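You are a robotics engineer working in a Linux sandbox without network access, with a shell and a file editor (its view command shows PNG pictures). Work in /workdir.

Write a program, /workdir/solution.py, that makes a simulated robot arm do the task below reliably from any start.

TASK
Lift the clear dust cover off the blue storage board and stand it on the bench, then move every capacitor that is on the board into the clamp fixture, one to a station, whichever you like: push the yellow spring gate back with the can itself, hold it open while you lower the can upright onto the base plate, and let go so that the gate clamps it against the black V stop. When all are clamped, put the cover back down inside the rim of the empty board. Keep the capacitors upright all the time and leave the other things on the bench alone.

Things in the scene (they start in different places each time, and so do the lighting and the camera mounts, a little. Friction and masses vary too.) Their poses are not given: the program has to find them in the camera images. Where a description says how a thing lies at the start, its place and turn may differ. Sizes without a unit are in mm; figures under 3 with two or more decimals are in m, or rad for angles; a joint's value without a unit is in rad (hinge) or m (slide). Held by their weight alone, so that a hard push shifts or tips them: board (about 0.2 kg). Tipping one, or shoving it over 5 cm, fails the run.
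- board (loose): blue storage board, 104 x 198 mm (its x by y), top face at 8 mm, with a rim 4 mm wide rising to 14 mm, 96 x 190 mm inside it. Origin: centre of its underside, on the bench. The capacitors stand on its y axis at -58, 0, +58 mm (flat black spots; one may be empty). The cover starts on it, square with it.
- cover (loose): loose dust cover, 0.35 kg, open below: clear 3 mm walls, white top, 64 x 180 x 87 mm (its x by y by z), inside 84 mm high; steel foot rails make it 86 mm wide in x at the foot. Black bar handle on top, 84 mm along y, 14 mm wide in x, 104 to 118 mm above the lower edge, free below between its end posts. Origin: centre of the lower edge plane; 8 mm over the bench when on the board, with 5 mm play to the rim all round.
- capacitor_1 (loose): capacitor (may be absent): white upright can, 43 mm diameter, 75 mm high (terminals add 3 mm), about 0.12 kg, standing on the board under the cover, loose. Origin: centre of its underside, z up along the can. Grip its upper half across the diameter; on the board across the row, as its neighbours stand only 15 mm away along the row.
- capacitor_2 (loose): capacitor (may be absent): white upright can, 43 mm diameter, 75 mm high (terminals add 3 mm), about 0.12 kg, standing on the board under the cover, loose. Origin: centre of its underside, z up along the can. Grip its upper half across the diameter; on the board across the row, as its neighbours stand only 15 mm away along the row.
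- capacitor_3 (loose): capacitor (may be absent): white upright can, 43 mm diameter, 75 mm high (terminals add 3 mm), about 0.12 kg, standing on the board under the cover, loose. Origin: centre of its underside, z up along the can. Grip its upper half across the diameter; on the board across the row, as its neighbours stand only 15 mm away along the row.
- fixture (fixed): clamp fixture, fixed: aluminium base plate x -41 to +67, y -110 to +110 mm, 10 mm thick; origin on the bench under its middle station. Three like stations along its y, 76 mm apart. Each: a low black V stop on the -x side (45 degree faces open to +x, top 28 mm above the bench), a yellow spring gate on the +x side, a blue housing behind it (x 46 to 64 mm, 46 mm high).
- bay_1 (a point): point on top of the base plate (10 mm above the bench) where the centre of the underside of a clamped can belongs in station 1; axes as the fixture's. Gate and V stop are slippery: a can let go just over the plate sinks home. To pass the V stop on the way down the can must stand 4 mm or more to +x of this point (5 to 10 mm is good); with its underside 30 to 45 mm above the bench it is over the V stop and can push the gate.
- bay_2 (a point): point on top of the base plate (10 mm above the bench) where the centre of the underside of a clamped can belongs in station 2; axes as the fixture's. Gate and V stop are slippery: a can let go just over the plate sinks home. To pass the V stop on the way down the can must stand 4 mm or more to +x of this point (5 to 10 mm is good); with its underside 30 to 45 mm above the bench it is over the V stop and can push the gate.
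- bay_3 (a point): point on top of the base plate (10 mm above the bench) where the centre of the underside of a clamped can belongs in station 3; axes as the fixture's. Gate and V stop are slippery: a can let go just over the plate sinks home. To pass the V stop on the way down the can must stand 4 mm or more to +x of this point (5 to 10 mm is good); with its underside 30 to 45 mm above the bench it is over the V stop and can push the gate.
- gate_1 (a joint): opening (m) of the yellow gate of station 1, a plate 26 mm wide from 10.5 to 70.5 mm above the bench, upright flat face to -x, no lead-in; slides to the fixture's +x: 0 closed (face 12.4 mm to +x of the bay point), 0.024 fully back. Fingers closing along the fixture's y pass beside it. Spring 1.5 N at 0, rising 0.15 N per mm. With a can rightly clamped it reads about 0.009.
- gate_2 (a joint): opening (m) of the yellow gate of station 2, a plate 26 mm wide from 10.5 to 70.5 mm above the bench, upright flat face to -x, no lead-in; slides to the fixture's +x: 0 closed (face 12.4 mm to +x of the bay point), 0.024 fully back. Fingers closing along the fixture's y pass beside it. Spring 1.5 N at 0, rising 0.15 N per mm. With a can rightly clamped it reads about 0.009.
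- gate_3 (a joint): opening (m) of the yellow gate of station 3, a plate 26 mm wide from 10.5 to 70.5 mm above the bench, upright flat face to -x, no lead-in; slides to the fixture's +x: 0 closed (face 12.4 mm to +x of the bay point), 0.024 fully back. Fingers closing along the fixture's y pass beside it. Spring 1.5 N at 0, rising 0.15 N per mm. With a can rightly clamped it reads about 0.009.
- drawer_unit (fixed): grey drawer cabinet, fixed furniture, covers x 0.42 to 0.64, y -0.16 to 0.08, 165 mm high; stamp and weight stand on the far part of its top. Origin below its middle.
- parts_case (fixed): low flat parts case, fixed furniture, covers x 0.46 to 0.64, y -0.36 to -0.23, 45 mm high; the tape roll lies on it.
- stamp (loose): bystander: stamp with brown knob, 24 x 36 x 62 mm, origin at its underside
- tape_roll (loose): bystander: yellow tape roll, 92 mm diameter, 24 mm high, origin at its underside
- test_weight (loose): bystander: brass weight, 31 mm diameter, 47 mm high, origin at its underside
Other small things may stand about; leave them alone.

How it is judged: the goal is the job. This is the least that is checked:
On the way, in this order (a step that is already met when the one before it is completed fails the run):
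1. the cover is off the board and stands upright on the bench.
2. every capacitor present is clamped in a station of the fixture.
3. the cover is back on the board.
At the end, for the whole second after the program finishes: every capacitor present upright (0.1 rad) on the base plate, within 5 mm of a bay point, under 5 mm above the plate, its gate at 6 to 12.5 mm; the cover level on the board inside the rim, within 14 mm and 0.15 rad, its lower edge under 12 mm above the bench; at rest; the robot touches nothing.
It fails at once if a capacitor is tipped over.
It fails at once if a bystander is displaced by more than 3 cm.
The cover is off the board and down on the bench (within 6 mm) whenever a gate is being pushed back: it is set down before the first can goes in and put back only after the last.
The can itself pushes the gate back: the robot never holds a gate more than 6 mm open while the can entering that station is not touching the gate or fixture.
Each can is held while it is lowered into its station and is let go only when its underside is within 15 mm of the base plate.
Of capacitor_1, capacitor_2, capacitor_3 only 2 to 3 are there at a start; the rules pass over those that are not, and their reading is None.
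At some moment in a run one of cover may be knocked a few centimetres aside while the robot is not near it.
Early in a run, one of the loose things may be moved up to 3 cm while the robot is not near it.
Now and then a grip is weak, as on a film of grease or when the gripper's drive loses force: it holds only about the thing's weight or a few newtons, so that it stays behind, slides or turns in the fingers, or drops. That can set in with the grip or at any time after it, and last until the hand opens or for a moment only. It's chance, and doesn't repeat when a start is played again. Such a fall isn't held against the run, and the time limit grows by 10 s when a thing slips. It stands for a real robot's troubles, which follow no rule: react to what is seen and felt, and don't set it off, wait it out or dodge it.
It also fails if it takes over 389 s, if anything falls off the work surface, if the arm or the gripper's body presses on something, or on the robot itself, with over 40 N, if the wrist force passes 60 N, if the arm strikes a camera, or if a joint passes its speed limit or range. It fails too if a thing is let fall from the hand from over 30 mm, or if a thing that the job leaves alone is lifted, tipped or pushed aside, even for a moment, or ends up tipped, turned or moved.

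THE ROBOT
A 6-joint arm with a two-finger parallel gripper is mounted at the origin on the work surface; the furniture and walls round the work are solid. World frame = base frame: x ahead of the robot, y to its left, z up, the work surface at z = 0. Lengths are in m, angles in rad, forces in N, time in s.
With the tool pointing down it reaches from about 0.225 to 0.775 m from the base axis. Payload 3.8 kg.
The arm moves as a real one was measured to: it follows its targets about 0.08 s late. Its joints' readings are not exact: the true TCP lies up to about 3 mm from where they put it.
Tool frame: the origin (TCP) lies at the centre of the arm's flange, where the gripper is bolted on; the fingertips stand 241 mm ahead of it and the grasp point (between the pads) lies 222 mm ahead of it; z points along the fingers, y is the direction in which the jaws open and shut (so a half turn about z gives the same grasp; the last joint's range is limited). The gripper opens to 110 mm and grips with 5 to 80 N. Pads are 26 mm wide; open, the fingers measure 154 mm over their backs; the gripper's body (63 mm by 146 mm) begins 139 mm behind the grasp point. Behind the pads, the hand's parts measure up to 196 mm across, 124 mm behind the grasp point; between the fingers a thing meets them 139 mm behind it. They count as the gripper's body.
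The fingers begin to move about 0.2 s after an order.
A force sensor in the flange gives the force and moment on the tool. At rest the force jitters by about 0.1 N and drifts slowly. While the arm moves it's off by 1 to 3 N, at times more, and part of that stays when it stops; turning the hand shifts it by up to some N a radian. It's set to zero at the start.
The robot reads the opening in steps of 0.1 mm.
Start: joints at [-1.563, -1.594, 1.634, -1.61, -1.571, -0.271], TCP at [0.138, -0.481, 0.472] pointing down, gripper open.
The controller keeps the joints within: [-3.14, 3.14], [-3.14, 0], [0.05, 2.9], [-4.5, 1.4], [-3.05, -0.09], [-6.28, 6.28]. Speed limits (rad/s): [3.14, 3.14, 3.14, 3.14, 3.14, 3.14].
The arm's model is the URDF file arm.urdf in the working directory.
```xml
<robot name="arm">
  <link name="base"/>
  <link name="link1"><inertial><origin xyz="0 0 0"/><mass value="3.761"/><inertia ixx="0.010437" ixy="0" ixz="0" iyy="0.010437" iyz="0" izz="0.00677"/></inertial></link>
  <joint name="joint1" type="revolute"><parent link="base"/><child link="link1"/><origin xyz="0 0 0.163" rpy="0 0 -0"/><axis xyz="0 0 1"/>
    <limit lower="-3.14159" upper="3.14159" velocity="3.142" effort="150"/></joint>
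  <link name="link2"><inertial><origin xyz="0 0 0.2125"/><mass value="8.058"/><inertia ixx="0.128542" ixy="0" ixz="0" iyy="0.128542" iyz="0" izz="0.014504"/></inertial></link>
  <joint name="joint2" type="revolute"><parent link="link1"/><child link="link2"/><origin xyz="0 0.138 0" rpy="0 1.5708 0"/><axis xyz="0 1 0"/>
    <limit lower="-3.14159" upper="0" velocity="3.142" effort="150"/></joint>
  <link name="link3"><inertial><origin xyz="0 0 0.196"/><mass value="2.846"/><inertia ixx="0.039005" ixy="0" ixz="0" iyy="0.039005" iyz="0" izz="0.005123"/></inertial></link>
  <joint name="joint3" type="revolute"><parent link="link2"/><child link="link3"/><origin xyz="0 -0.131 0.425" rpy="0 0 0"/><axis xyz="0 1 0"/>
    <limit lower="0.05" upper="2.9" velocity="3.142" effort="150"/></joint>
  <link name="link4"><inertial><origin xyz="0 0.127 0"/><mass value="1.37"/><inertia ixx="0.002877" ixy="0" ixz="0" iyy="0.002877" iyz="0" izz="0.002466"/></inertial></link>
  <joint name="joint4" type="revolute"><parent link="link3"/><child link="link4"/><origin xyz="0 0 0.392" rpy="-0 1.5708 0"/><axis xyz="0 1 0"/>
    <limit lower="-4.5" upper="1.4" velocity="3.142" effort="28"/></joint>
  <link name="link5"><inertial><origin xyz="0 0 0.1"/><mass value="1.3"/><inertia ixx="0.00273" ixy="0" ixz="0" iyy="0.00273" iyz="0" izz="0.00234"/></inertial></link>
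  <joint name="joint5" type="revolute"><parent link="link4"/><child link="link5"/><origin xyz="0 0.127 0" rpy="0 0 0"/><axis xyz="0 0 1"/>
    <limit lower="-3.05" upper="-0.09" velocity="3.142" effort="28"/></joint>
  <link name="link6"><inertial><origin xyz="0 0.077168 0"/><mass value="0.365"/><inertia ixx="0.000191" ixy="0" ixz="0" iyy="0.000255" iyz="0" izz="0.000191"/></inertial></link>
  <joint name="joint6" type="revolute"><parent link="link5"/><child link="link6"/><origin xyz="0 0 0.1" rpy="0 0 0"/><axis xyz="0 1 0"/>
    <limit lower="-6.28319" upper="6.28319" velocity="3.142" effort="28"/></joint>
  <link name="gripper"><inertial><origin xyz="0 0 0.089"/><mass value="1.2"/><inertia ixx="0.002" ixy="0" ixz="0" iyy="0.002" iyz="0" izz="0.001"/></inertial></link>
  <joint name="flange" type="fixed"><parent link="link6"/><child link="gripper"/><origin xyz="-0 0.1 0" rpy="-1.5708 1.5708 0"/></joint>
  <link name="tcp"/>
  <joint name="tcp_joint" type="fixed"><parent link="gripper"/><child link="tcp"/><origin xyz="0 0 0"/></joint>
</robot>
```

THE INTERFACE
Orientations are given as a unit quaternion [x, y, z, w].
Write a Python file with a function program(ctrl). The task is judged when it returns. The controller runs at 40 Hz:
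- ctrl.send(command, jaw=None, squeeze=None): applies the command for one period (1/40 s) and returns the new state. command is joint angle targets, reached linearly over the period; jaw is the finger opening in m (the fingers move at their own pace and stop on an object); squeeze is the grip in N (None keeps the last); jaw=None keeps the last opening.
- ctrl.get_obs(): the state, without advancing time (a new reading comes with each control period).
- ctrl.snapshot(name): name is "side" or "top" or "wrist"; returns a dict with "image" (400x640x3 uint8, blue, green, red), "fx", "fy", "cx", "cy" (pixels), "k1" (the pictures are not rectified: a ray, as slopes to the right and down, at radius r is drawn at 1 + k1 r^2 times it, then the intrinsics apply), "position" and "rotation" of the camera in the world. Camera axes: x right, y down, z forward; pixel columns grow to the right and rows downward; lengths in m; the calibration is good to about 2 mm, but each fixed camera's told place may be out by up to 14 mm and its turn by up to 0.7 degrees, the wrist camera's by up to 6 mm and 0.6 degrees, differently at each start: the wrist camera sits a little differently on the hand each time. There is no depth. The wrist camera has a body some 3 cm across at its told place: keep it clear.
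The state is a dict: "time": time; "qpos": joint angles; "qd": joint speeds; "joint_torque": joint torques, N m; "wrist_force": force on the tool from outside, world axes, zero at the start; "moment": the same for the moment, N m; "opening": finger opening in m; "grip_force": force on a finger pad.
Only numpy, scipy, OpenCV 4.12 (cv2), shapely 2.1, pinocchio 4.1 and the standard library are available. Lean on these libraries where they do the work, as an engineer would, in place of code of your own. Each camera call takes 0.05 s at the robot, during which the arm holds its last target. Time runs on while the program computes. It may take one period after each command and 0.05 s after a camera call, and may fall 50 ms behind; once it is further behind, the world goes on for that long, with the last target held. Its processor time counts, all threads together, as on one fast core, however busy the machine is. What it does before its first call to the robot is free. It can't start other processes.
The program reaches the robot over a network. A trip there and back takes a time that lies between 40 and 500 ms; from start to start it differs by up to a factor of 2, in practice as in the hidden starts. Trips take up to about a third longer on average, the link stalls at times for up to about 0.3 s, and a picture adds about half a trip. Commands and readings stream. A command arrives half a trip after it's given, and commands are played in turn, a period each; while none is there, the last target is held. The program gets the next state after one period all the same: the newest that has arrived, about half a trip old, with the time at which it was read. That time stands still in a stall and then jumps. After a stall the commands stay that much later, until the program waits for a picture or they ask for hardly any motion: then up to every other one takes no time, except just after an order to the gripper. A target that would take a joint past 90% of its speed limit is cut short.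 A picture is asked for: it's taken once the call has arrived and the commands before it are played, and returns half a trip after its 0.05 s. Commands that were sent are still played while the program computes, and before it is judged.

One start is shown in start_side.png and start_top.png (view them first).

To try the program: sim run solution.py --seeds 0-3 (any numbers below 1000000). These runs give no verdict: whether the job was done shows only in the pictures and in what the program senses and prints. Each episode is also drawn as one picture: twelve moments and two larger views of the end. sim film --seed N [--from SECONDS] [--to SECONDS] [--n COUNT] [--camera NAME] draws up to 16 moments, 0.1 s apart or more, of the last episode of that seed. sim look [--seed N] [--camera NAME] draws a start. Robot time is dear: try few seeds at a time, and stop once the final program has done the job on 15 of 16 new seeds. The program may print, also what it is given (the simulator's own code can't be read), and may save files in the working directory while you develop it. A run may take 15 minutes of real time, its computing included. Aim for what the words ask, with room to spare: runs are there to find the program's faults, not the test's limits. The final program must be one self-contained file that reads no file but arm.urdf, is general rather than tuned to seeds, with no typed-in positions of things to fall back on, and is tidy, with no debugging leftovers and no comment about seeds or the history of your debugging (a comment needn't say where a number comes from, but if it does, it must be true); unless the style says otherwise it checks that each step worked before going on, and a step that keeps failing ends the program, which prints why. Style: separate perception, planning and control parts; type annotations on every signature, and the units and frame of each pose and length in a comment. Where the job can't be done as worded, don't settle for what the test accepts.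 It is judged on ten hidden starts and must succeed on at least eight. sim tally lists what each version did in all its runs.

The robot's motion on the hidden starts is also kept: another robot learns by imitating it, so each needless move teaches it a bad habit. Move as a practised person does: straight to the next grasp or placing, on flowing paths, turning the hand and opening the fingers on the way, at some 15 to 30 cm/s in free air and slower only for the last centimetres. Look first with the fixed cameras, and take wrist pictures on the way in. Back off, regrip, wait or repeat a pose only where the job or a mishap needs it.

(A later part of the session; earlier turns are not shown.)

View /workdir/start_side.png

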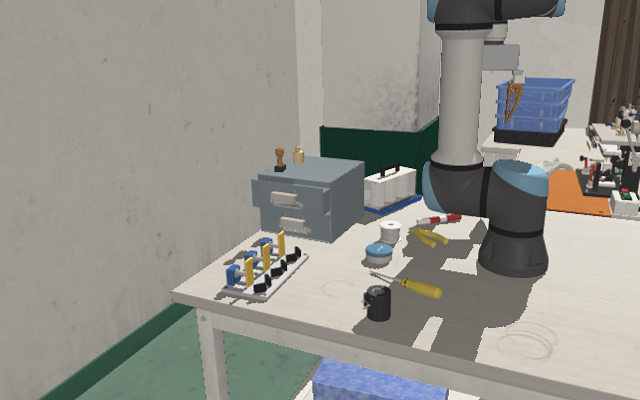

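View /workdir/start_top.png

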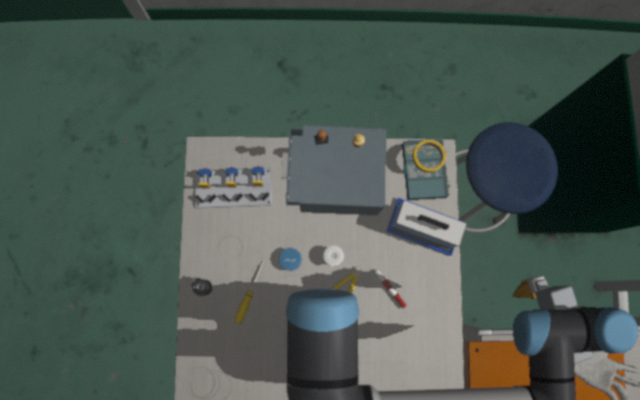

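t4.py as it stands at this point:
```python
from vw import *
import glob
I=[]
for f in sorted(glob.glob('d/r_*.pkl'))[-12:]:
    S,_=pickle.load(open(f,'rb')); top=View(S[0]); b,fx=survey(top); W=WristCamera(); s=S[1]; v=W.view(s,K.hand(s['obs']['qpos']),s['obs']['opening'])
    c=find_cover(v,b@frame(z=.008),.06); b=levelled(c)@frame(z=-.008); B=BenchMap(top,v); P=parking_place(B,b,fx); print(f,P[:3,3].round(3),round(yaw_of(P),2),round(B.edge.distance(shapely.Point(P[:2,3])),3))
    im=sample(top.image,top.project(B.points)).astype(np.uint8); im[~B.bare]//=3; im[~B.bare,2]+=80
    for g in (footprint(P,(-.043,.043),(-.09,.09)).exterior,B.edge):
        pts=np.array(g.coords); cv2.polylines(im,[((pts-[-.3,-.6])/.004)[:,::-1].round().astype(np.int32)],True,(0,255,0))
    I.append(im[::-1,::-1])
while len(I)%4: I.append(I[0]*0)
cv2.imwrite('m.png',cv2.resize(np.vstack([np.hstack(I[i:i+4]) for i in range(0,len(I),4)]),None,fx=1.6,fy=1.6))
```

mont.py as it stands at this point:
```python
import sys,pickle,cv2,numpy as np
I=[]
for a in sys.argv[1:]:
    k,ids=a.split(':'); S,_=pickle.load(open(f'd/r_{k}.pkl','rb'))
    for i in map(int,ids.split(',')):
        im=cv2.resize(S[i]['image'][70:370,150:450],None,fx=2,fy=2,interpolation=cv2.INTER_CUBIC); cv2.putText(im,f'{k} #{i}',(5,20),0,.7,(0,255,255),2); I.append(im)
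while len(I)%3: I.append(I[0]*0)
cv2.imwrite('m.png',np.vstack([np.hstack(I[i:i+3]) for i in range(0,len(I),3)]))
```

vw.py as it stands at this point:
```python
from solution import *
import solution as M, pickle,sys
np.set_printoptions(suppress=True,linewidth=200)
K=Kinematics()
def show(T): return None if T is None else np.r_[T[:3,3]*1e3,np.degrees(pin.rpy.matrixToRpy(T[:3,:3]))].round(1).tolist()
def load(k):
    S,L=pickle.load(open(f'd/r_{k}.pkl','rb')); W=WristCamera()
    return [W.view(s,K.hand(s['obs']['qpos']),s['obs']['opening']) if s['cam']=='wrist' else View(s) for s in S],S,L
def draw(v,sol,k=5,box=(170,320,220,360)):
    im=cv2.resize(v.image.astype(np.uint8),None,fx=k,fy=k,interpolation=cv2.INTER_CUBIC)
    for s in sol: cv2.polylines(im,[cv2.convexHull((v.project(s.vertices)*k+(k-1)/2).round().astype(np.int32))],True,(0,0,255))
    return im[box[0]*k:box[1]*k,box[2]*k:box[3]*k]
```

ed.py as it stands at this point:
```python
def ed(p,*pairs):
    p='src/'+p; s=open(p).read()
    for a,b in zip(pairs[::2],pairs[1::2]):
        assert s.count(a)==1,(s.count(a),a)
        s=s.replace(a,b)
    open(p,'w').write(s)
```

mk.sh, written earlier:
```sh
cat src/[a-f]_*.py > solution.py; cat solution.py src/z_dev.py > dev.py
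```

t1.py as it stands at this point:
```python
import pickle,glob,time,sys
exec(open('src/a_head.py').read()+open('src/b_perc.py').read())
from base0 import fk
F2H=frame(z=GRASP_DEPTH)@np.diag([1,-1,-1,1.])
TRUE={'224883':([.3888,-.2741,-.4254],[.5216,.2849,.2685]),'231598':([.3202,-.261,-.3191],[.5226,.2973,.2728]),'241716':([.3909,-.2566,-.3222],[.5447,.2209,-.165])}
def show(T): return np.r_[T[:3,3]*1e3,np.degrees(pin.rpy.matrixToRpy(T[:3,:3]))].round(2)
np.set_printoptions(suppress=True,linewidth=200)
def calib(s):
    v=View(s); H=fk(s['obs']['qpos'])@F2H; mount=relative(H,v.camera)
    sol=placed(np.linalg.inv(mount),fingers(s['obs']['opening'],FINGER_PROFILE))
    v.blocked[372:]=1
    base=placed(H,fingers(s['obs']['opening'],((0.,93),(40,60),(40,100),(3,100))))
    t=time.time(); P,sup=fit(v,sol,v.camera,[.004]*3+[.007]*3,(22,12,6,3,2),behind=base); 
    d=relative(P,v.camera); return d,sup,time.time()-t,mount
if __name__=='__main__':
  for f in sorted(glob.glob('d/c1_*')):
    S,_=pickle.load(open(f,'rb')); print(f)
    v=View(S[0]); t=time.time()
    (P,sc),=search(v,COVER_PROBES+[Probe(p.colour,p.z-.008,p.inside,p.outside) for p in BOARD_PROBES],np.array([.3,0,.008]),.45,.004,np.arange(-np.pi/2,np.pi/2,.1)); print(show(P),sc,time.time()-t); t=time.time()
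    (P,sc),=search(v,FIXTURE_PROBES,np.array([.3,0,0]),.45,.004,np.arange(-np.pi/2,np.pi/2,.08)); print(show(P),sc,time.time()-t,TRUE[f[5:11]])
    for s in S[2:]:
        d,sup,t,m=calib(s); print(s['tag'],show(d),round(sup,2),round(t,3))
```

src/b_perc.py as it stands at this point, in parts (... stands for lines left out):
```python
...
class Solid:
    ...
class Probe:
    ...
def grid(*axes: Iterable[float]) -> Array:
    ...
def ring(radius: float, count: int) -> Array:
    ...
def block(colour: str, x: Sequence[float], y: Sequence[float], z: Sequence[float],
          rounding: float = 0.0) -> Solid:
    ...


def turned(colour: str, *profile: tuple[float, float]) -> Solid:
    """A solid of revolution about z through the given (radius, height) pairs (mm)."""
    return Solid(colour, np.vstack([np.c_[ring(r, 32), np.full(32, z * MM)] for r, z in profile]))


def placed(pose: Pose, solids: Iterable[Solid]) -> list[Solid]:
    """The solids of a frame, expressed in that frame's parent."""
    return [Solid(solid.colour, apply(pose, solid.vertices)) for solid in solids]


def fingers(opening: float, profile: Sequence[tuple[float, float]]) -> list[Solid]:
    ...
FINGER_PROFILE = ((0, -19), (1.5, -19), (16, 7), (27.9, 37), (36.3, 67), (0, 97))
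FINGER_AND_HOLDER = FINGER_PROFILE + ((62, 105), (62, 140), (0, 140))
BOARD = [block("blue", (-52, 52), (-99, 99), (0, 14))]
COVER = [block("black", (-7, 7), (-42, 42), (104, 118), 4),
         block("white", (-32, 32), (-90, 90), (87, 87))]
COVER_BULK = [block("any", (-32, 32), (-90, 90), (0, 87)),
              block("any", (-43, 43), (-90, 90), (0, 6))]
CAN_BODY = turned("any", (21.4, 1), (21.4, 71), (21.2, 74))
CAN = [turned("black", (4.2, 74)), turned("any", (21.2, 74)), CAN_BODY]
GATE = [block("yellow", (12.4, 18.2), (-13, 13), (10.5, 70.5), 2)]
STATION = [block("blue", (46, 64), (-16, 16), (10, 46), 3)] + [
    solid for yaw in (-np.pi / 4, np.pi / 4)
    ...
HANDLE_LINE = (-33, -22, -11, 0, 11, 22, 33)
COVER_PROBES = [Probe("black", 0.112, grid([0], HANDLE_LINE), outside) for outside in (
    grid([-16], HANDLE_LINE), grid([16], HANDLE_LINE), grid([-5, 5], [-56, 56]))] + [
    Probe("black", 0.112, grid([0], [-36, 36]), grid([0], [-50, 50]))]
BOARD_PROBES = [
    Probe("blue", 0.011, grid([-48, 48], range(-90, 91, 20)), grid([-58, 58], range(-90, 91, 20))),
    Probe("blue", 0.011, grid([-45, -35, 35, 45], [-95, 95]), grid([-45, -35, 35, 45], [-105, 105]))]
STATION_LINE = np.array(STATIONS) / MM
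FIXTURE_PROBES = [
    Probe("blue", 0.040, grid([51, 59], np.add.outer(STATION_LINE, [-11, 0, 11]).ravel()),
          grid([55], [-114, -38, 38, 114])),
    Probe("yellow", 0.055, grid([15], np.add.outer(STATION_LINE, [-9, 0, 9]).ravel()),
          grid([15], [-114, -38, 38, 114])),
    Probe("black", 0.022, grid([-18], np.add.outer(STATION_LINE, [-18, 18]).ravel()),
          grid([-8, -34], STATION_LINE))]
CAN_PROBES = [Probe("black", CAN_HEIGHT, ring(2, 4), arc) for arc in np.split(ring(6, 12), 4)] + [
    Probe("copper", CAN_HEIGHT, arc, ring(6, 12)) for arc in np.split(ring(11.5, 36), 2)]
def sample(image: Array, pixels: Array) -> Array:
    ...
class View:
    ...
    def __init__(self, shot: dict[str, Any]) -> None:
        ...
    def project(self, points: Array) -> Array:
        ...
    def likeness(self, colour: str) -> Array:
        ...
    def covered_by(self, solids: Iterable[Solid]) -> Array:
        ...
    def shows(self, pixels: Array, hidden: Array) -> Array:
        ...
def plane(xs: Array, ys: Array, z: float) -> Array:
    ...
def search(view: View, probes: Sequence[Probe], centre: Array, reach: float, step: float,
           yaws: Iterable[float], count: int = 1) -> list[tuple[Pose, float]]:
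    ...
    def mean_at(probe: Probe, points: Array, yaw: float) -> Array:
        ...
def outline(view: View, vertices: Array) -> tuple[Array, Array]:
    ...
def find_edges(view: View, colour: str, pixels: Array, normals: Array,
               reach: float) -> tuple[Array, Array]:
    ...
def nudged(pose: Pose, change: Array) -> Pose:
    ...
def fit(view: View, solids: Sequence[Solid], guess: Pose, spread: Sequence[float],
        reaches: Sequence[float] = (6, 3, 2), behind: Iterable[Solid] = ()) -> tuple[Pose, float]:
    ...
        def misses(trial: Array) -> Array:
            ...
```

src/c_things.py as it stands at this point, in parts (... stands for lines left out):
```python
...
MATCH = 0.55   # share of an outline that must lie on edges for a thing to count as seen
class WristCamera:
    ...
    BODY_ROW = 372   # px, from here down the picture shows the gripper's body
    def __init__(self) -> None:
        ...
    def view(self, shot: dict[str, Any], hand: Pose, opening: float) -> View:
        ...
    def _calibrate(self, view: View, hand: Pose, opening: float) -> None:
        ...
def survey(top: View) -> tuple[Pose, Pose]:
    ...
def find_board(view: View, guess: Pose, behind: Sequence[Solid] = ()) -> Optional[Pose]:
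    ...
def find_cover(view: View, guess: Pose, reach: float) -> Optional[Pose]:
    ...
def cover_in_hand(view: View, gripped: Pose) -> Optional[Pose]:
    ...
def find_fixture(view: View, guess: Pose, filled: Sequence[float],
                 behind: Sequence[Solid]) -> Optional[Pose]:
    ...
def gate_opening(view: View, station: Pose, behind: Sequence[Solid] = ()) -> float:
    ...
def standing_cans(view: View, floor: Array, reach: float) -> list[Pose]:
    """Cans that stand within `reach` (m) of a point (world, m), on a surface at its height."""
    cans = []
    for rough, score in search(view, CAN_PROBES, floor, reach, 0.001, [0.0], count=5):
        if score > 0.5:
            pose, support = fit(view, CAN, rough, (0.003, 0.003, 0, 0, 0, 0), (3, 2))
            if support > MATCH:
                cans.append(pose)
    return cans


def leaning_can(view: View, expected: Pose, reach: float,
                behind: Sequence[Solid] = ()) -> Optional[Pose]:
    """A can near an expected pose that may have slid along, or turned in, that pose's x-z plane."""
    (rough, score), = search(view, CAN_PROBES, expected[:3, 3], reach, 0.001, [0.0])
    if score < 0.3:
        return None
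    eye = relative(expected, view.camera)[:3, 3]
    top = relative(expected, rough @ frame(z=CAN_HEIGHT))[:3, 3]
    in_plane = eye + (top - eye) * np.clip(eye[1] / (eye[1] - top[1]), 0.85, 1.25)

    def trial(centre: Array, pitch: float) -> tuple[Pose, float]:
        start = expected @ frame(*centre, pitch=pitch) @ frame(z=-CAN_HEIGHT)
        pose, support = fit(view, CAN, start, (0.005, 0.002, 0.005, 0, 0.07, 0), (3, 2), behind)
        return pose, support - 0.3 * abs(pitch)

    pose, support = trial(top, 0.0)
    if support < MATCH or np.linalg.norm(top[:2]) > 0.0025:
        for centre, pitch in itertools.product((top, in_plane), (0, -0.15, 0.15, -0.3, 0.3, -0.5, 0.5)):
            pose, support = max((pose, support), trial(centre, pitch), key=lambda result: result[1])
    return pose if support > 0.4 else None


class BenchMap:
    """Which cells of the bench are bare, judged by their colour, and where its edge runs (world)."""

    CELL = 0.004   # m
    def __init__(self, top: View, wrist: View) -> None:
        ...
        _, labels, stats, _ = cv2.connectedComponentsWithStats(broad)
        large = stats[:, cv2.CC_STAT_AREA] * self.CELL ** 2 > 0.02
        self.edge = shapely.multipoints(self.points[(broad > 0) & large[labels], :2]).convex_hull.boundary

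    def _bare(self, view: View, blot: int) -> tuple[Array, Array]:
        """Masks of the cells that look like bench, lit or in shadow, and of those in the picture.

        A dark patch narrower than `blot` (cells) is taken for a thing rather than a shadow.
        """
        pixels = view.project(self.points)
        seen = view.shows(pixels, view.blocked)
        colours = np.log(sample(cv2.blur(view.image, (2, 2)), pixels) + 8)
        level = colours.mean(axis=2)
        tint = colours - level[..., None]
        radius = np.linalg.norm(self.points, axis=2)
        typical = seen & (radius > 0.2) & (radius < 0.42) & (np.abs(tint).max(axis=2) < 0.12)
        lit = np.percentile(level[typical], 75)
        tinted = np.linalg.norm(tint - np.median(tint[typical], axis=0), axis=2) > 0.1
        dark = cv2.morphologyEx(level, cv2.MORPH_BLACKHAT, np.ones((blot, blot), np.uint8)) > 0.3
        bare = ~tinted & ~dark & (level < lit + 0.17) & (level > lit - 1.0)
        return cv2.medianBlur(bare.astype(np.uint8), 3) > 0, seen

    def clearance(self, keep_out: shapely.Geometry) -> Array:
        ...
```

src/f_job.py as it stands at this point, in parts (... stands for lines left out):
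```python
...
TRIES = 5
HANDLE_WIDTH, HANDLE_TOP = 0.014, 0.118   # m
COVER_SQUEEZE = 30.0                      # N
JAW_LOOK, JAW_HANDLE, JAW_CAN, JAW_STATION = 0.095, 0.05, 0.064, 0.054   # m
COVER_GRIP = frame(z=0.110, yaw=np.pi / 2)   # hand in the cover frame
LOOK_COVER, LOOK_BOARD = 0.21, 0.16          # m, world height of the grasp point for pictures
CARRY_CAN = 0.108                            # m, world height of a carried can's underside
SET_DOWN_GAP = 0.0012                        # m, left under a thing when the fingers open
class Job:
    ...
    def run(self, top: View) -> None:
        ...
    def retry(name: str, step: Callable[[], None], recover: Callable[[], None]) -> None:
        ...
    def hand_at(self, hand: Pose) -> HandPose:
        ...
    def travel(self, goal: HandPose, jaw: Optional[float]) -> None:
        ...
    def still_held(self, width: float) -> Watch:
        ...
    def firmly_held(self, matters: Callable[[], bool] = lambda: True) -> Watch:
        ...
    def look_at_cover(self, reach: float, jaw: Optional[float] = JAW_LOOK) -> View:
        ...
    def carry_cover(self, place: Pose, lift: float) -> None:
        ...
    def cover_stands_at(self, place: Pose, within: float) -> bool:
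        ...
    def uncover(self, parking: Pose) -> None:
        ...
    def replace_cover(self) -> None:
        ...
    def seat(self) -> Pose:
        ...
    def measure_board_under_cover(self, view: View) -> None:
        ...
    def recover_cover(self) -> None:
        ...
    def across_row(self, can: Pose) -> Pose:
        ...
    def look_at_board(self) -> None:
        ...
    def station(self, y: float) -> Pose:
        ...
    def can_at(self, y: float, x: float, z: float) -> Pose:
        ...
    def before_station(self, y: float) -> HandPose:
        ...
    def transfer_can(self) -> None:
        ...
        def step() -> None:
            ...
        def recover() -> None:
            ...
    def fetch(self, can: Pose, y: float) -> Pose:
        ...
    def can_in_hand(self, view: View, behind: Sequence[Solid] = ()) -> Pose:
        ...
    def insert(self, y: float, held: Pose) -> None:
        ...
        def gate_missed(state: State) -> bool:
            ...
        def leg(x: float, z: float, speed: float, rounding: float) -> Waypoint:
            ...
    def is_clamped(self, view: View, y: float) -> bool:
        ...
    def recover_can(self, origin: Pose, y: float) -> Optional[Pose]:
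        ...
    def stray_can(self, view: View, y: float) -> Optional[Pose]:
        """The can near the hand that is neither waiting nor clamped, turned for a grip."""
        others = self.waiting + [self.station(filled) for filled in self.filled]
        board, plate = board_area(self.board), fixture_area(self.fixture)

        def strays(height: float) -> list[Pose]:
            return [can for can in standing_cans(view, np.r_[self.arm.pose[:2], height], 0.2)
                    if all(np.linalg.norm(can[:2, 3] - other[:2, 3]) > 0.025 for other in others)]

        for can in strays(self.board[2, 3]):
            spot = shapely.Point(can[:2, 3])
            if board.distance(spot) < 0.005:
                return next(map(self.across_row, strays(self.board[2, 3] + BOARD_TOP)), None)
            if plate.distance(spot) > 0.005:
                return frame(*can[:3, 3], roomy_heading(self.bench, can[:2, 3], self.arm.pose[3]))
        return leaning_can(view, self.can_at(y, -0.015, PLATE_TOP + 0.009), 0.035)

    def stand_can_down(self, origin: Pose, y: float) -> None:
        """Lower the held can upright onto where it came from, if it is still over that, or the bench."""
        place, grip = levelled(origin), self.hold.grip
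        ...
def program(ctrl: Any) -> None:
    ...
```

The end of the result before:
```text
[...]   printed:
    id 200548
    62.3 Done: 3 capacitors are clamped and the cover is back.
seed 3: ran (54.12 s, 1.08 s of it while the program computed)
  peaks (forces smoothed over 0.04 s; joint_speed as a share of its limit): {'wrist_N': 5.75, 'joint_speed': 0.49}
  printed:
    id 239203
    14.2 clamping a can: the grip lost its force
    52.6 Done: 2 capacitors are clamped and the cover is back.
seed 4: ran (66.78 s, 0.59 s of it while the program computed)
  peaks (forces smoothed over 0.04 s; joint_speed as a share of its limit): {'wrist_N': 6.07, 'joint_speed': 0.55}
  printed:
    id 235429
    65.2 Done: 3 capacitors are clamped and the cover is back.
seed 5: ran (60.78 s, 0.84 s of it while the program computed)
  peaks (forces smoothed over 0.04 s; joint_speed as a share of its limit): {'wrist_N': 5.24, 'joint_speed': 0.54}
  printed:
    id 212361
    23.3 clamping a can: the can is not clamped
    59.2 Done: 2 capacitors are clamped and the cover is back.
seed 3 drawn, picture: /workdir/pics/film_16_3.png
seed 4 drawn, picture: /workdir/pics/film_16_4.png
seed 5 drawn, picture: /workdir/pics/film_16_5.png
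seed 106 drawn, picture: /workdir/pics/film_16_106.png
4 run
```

```bash
cd /workdir; cat d/l_212361.txt; sed -n 5,14p d/l_239203.txt;  python3 t4.py >/dev/null; cp m.png m2.png; python3 mont.py 212361:4,5,6,7,8,9
```

View /workdir/m.png

View /workdir/m2.png

```text
   0.4 #0 survey [[356.0, -272.0, 0.0, 0.0, 0.0, -38.4], [484.0, 232.0, 0.0, 0.0, 0.0, -7.5]] [] 0.48s
   3.2 #1 find_cover [361.2, -277.8, 6.7, -0.2, -0.2, -36.9] [0.97, 0.91] 0.07s
   3.2 #1 parking_place [100.0, -264.0, -1.3, 0.0, -0.0, 23.1] [] 0.04s
   8.5 #2 cover_in_hand [1.5, 0.3, -110.3, 0.8, 0.3, -90.1] [0.91] 0.04s
  10.3 #3 find_cover [98.5, -264.0, -1.0, 0.5, 0.9, 23.3] [0.35, 0.9] 0.07s
  13.1 #4 find_board [361.3, -276.9, -1.3, 0.0, 0.0, -36.3] [0.99, 0.99] 0.07s
  13.1 #4 standing_cans [[1.1, 2.4], [35.0, 50.1]] [0.94, 0.87, 0.22, 0.14, 0.24] 0.12s
  19.6 #5 leaning_can [0.6, 0.1, -56.0, -0.0, -0.3, 0.0] [0.79] 0.02s
  19.6 #5 find_fixture [486.4, 234.3, 0.7, 0.0, 0.0, -7.0] [0.9] 0.04s
  22.3 #6 gate_opening 12.3 [0.0, 0.77, 0.72] 0.02s
  22.3 #6 leaning_can [1.2, -0.5, -60.6, 0.0, 0.4, 0.0] [0.77] 0.02s
  23.3 #7 standing_cans [] [0.54] 0.01s
  23.3 #7 >>> clamping a can: the can is not clamped
  24.4 #8 standing_cans [] [0.54] 0.02s
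  24.4 #8 standing_cans [] [0.51, 0.13, 0.13, 0.11, 0.12] 0.12s
  24.4 #8 leaning_can [5.2, -0.9, -62.3, 0.0, 0.5, 0.0] [0.7, 0.7, 0.5, 0.51, 0.66, 0.33] 0.28s
  28.6 #9 leaning_can [-0.4, -0.0, -53.4, -0.0, -0.7, 0.0] [0.73] 0.04s
  28.6 #9 find_fixture [486.4, 234.4, 0.8, 0.0, 0.0, -7.1] [0.91] 0.07s
  31.4 #10 gate_opening 12.4 [0.0, 0.82, 0.8] 0.02s
  31.4 #10 leaning_can [0.2, -0.6, -58.6, 0.0, 0.0, 0.0] [0.74] 0.03s
  32.5 #11 standing_cans [[-0.6, 0.6]] [0.57] 0.03s
  32.5 #11 gate_opening 8.8 [0.0, 0.81, 0.0] 0.02s
  37.2 #12 find_board [361.5, -276.9, -1.3, 0.0, 0.0, -36.2] [0.99, 0.99] 0.07s
  37.2 #12 standing_cans [[34.7, 50.0]] [0.89, 0.13, 0.23, 0.08, 0.28] 0.15s
  43.3 #13 leaning_can [0.4, -0.0, -57.8, 0.0, 0.3, 0.0] [0.72] 0.04s
  43.3 #13 find_fixture [486.5, 233.9, 0.5, 0.0, 0.0, -7.0] [0.87] 0.07s
  46.0 #14 gate_opening 12.1 [0.0, 0.72, 0.62] 0.02s
  46.0 #14 leaning_can [0.3, -0.0, -58.3, 0.0, 0.5, 0.0] [0.76] 0.02s
  47.2 #15 standing_cans [[-0.4, 0.6]] [0.61] 0.04s
  47.2 #15 gate_opening 8.8 [0.0, 0.67, 0.0] 0.02s
  51.4 #16 find_cover [137.5, -286.9, -1.9, 0.2, 1.0, 37.4] [0.91, 0.86] 0.10s
  56.6 #17 cover_in_hand [-0.3, 0.5, -109.5, 0.2, 0.3, -90.1] [0.94] 0.04s
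  59.2 #18 find_cover [360.9, -277.5, 7.8, -0.2, -0.5, -36.2] [0.95, 0.9] 0.05s
  59.2 #18 find_board [361.1, -277.0, -1.3, 0.0, 0.0, -36.2] [0.99, 0.99] 0.03s
  59.2 #18 >>> Done: 2 capacitors are clamped and the cover is back.
   9.5 #3 find_cover [78.9, -270.9, -0.3, 1.1, 0.7, 6.5] [0.54, 0.86] 0.08s
  11.9 #4 find_board [336.2, -274.2, -0.7, 0.0, 0.0, -33.4] [0.99, 0.99] 0.05s
  11.9 #4 standing_cans [[-31.6, -47.1], [32.5, 47.8]] [0.91, 0.87, 0.2, 0.17, 0.07] 0.10s
  14.2 #4 >>> clamping a can: the grip lost its force
  14.7 #5 leaning_can [0.8, -0.1, -83.5, 0.0, -0.1, 0.0] [0.52, 0.52, 0.55, 0.43, 0.36, 0.41] 0.23s
  15.8 #6 standing_cans [] [] 0.01s
  15.8 #6 standing_cans [] [0.43, 0.41, 0.33, 0.28, 0.09] 0.17s
  15.8 #6 leaning_can None [] 0.00s
  17.3 #7 standing_cans [] [] 0.01s
  17.3 #7 standing_cans [[-64.4, -96.6], [1.7, 1.1]] [0.86, 0.9, 0.09, 0.1, 0.22] 0.12s
```

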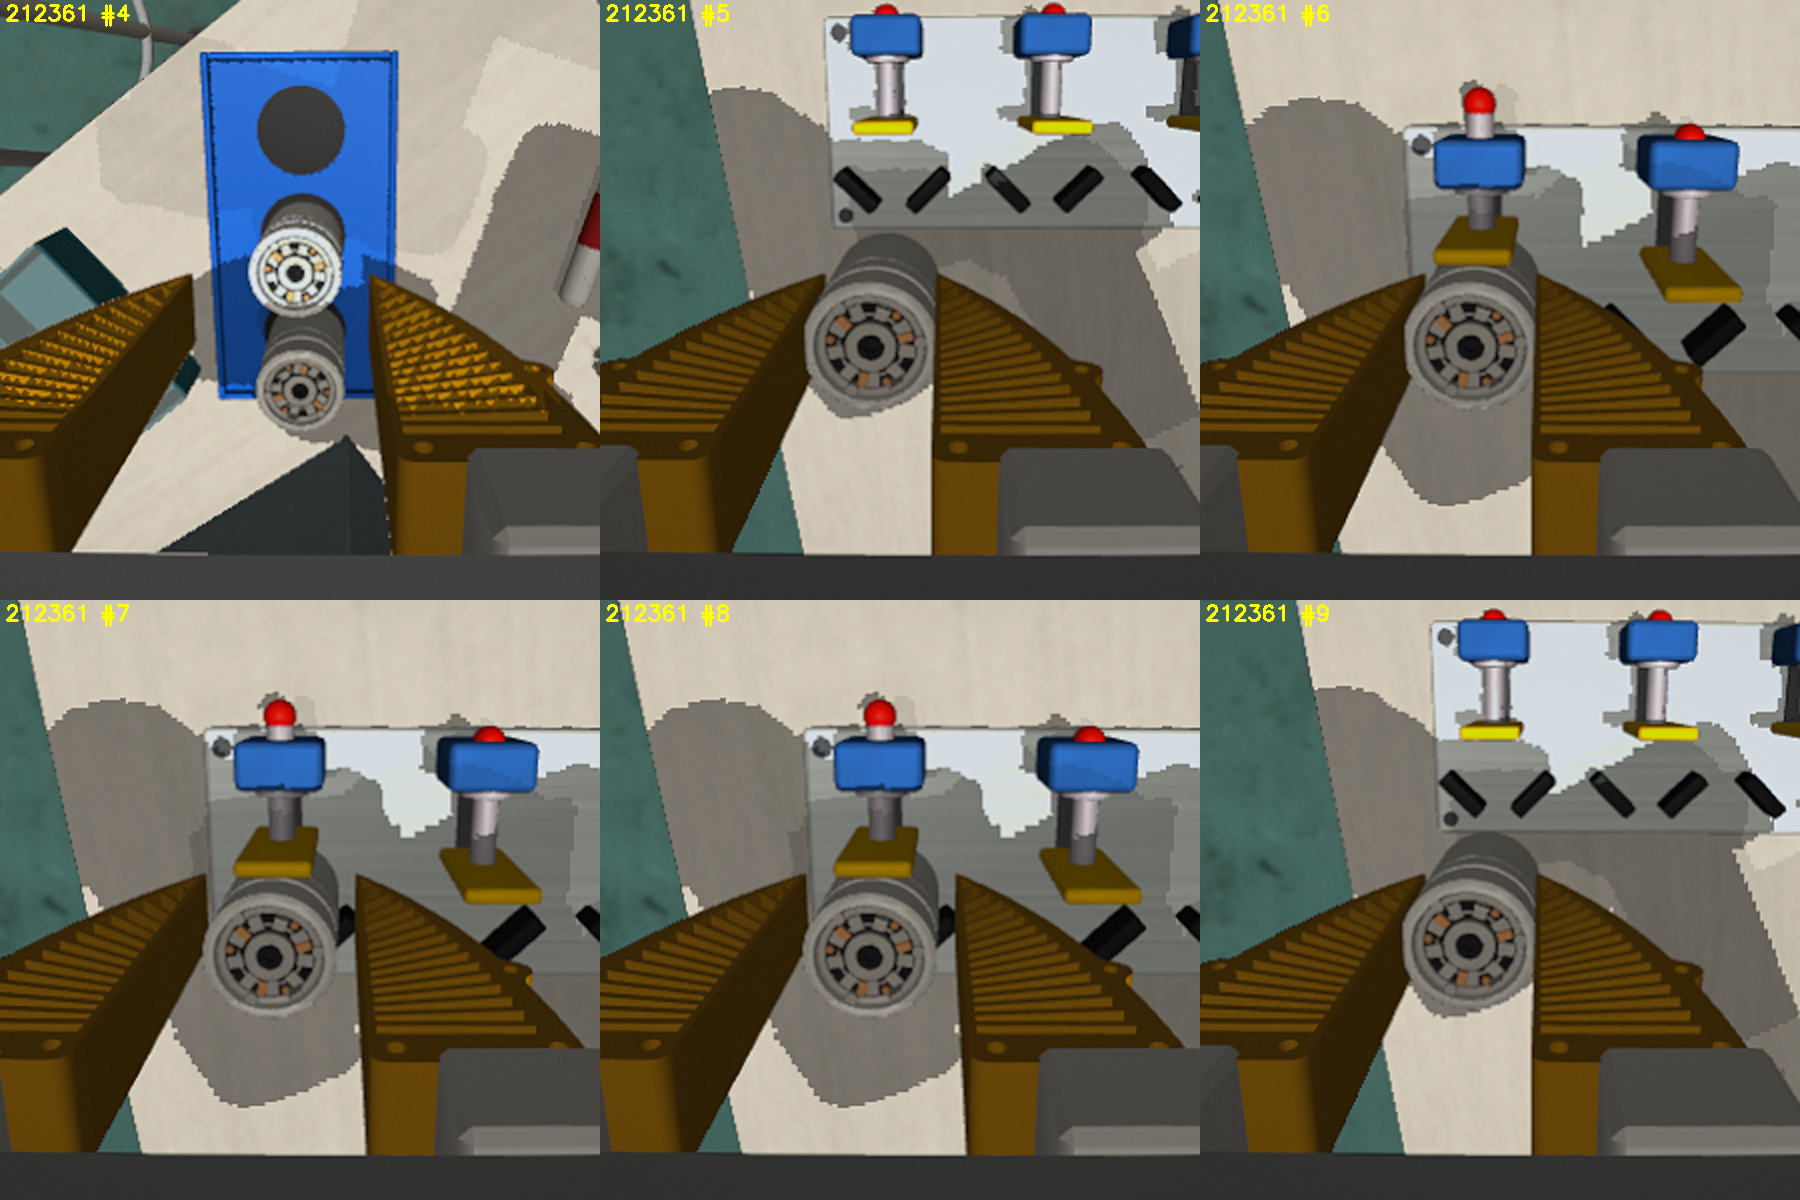

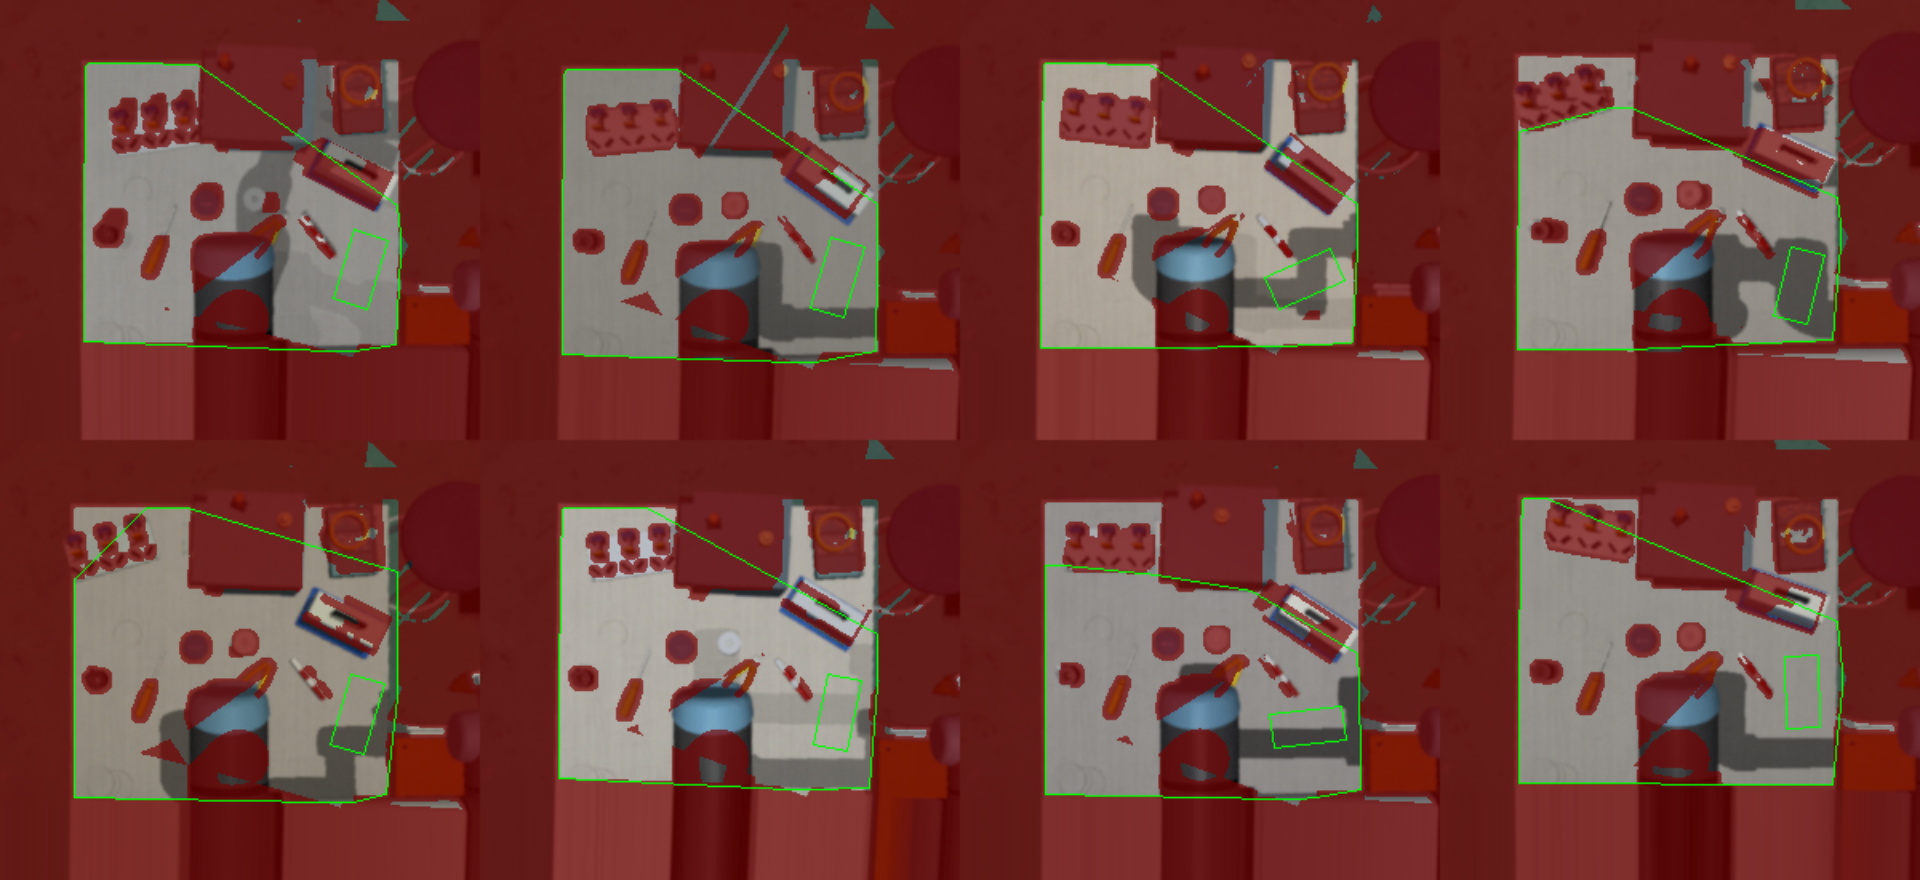

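```bash
cd /workdir; cat > t7.py <<'E'
from vw import *
import glob
rs=np.arange(0,23,.5); P=[]
for f in sorted(glob.glob('d/r_*.pkl')):
    V,S,L=load(f[4:10])
    for v,s in zip(V[1:],S[1:]):
        if .038<s['obs']['opening']<.042 and s['obs']['grip_force']>25:
            z=.057 if s['obs']['grip_force']<35 else .076
            (r,sc),=search(v,CAN_PROBES,(v.hand@frame(z=-z))[:3,3],.004,.001,[0]); r,su=fit(v,CAN[:1],r,(.003,.003,0,0,0,0),(2,2))
            pts=np.array([np.c_[ring(x,48),np.full(48,.074)] for x in rs]); p=sample(v.likeness('white'),v.project(apply(r,pts))).mean(1)/5; P.append(p-p[12])
P=np.array(P); print(len(P)); print(np.c_[rs,np.median(P,0),P.std(0)].round(2))
E
python3 t7.py
```

```text
41
[[ 0.   -1.29  0.22]
 [ 0.5  -1.31  0.23]
 [ 1.   -1.32  0.26]
 [ 1.5  -1.34  0.29]
 [ 2.   -1.33  0.28]
 [ 2.5  -1.34  0.28]
 [ 3.   -1.37  0.29]
 [ 3.5  -1.26  0.29]
 [ 4.   -0.66  0.15]
 [ 4.5  -0.21  0.05]
 [ 5.   -0.02  0.02]
 [ 5.5   0.01  0.01]
 [ 6.    0.    0.  ]
 [ 6.5   0.    0.02]
 [ 7.    0.    0.06]
 [ 7.5  -0.08  0.08]
 [ 8.   -0.33  0.08]
 [ 8.5  -0.55  0.12]
 [ 9.   -0.45  0.1 ]
 [ 9.5  -0.28  0.05]
 [10.   -0.21  0.05]
 [10.5  -0.22  0.06]
 [11.   -0.27  0.07]
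 [11.5  -0.31  0.08]
 [12.   -0.35  0.08]
 [12.5  -0.36  0.09]
 [13.   -0.34  0.09]
 [13.5  -0.33  0.1 ]
 [14.   -0.28  0.1 ]
 [14.5  -0.16  0.08]
 [15.   -0.04  0.07]
 [15.5   0.    0.08]
 [16.    0.01  0.08]
 [16.5   0.01  0.1 ]
 [17.    0.01  0.13]
 [17.5  -0.02  0.13]
 [18.    0.12  0.12]
 [18.5   0.2   0.12]
 [19.    0.2   0.14]
 [19.5   0.17  0.15]
 [20.    0.12  0.16]
 [20.5   0.04  0.15]
 [21.   -0.07  0.16]
 [21.5  -0.16  0.17]
 [22.   -0.22  0.17]
 [22.5  -0.23  0.17]]
```

```bash
cd /workdir; python3 - <<'E'
from ed import ed
s=open('src/b_perc.py').read(); a=s.index('CAN_PROBES'); b=s.index('\n\n\n',a)
s=s[:a]+'''# A can's top, from the centre out: black dot, white hub, dark groove, terminals, white rim.
CAN_PROBES = [Probe(colour, CAN_HEIGHT, inside, outside)
              for colour, inner, outer, count, sectors in (
                  ("black", 2, 6, 12, 4), ("white", 6, 8.5, 16, 2),
                  ("white", 16.5, 12.5, 24, 2), ("copper", 12, 17, 36, 1))
              for inside, outside in zip(np.split(ring(inner, count), sectors),
                                         np.split(ring(outer, count), sectors))]'''+s[b:]
open('src/b_perc.py','w').write(s)
E
sh mk.sh; cat > t8.py <<'E'
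from vw import *
import glob
R=[]
for f in sorted(glob.glob('d/r_*.pkl')):
    V,S,L=load(f[4:10])
    for i,v in enumerate(V):
        if i<1: continue
        for r,sc in search(v,CAN_PROBES,np.r_[v.hand[:2,3],.009],.12,.001,[0],5):
            if sc>.25:
                p,su=fit(v,CAN,r,(.003,.003,0,0,0,0),(3,2)); p,sd=fit(v,CAN[:1],p,(.003,.003,0,0,0,0),(2,)); 
                px=v.project(apply(p,np.array([0,0,.075]))); R.append((sc,su,sd,f[4:10],i,cv2.getRectSubPix(v.image.astype(np.uint8),(80,80),tuple(px))))
R.sort(key=lambda r:r[0]); print(len(R),np.histogram([r[0] for r in R],np.arange(.25,1.01,.05))[0])
R=[r for r in R if .45<r[0]<.82]; R=R[::max(1,len(R)//140)][:160]; I=[]
for r in R:
    im=cv2.resize(r[5],(120,120)); cv2.putText(im,f'{r[0]:.2f} {r[1]:.2f} {r[2]:.1f}',(0,12),0,.45,(0,255,255),1); I.append(im)
while len(I)%16: I.append(I[0]*0)
cv2.imwrite('m.png',np.vstack([np.hstack(I[i:i+16]) for i in range(0,len(I),16)]))
E
python3 t8.py
```

View /workdir/m.png

```text
427 [68 80 57 37 23 12  5  8  4  3  5  9 28 67 21]
```

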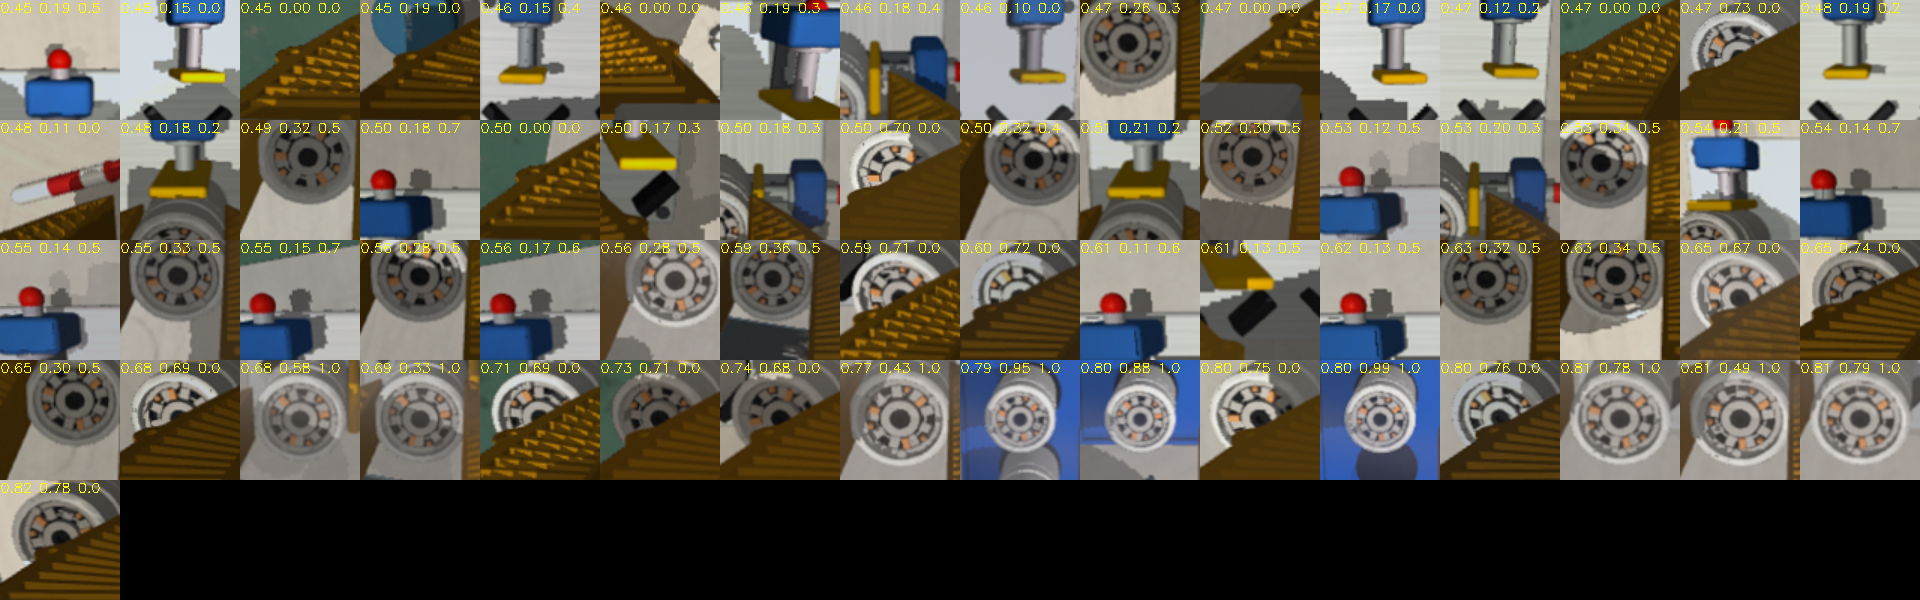

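```bash
cd /workdir; python3 - <<'E'
from ed import ed
s=open('src/b_perc.py').read(); a=s.index("# A can's top"); b=s.index('\n\n\n',a)
s=s[:a]+'''# A can's top, from the centre out: black dot, white hub, dark groove, copper terminals, white rim.
DOT_PROBES = rings("black", 2, 6, 4) + rings("copper", 11.5, 6, 2)
CAN_PROBES = (rings("black", 2, 6, 4) + rings("white", 6, 8.5, 2)
              + rings("white", 16.5, 12.5, 2) + rings("copper", 12, 17, 1))'''+s[b:]
s=s.replace('''def placed(''','''def rings(colour: str, inside: float, outside: float, sectors: int) -> list[Probe]:
    """Probes that compare two circles (radii in mm) on a can's top, sector by sector."""
    count = 12 if inside < 8 else 24
    return [Probe(colour, CAN_HEIGHT, *arcs) for arcs in
            zip(np.split(ring(inside, count), sectors), np.split(ring(outside, count), sectors))]


def placed(''')
open('src/b_perc.py','w').write(s)
ed('c_things.py','''            if support > MATCH:
                cans.append''','''            if support > 0.3 and score + support > 1.0:
                cans.append''','search(view, CAN_PROBES, expected','search(view, DOT_PROBES, expected',
'''    pose, support = trial(top, 0.0)
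    if support < MATCH or np.linalg.norm(top[:2]) > 0.0025:
        for centre, pitch in itertools.product((top, in_plane), (0, -0.15, 0.15, -0.3, 0.3, -0.5, 0.5)):
            pose, support = max((pose, support), trial(centre, pitch), key=lambda result: result[1])
    return pose if support > 0.4 else None''','''    # Any slide or turn moves the top's dot in the picture; if it has not moved, neither has the can.
    pose, support = fit(view, CAN, expected @ frame(*top[:2]), (0.002, 0.002, 0, 0, 0, 0), (3, 2), behind)
    if support < 0.4 or np.linalg.norm(relative(expected, pose)[:2, 3]) > 0.002:
        starts = itertools.product((top, in_plane), (0, -0.15, 0.15, -0.3, 0.3, -0.5, 0.5))
        pose, support = max(itertools.starmap(trial, starts), key=lambda result: result[1])
    return pose if support >= 0.4 else None''',
'''        dark = cv2.morphologyEx(level, cv2.MORPH_BLACKHAT, np.ones((blot, blot), np.uint8)) > 0.3
        bare = ~tinted & ~dark &''','''        kernel = np.ones((blot, blot), np.uint8)
        spotted = ((cv2.morphologyEx(level, cv2.MORPH_BLACKHAT, kernel) > 0.3)
                   | (cv2.morphologyEx(level, cv2.MORPH_TOPHAT, kernel) > 0.15))
        bare = ~tinted & ~spotted &''','A dark patch narrower than `blot` (cells) is taken for a thing rather than a shadow.','A dark or light patch narrower than `blot` (cells) is taken for a thing, not for lighting.')
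ed('f_job.py','''        for can in strays(self.board[2, 3]):
            spot = shapely.Point(can[:2, 3])
            if board.distance(spot) < 0.005:
                return next(map(self.across_row, strays(self.board[2, 3] + BOARD_TOP)), None)
            if plate.distance(spot) > 0.005:
''','''        for can in strays(self.board[2, 3] + BOARD_TOP):
            if board.contains(shapely.Point(can[:2, 3])):
                return self.across_row(can)
        for can in strays(self.board[2, 3]):
            if shapely.Point(can[:2, 3]).distance(board | plate) > 0.005:
''')
E
sh mk.sh; python3 t4.py; sim run dev.py --seeds 6-9
```

```text
d/r_200548.pkl [ 0.112 -0.3   -0.   ] -1.87 0.096
d/r_209552.pkl [ 0.044 -0.28  -0.   ] -0.1 0.113
d/r_212361.pkl [ 0.14  -0.288 -0.001] -1.86 0.106
d/r_224883.pkl [ 0.192 -0.292 -0.001] -0.95 0.108
d/r_231598.pkl [ 0.1   -0.284 -0.001] -2.03 0.105
d/r_235429.pkl [ 0.136 -0.296 -0.001] -1.94 0.096
d/r_239203.pkl [ 0.052 -0.276 -0.001] -0.59 0.124
d/r_241716.pkl [ 0.084 -0.284  0.   ] 1.07 0.106
seed 6: ran (50.38 s, 0.37 s of it while the program computed)
  peaks (forces smoothed over 0.04 s; joint_speed as a share of its limit): {'wrist_N': 7.43, 'joint_speed': 0.4}
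  printed:
    id 216604
    48.9 Done: 2 capacitors are clamped and the cover is back.
seed 7: ran (50.1 s, 0.44 s of it while the program computed)
  peaks (forces smoothed over 0.04 s; joint_speed as a share of its limit): {'wrist_N': 6.25, 'joint_speed': 0.56}
  printed:
    id 230907
    48.6 Done: 2 capacitors are clamped and the cover is back.
seed 8: ran (64.31 s, 0.5 s of it while the program computed)
  peaks (forces smoothed over 0.04 s; joint_speed as a share of its limit): {'wrist_N': 4.48, 'joint_speed': 0.56}
  printed:
    id 211056
    62.8 Done: 3 capacitors are clamped and the cover is back.
seed 9: ran (63.0 s, 0.42 s of it while the program computed)
  peaks (forces smoothed over 0.04 s; joint_speed as a share of its limit): {'wrist_N': 4.53, 'joint_speed': 0.52}
  printed:
    id 215027
    61.5 Done: 3 capacitors are clamped and the cover is back.
seed 6 drawn, picture: /workdir/pics/film_20_6.png
seed 7 drawn, picture: /workdir/pics/film_20_7.png
seed 8 drawn, picture: /workdir/pics/film_20_8.png
seed 9 drawn, picture: /workdir/pics/film_20_9.png
4 run
```

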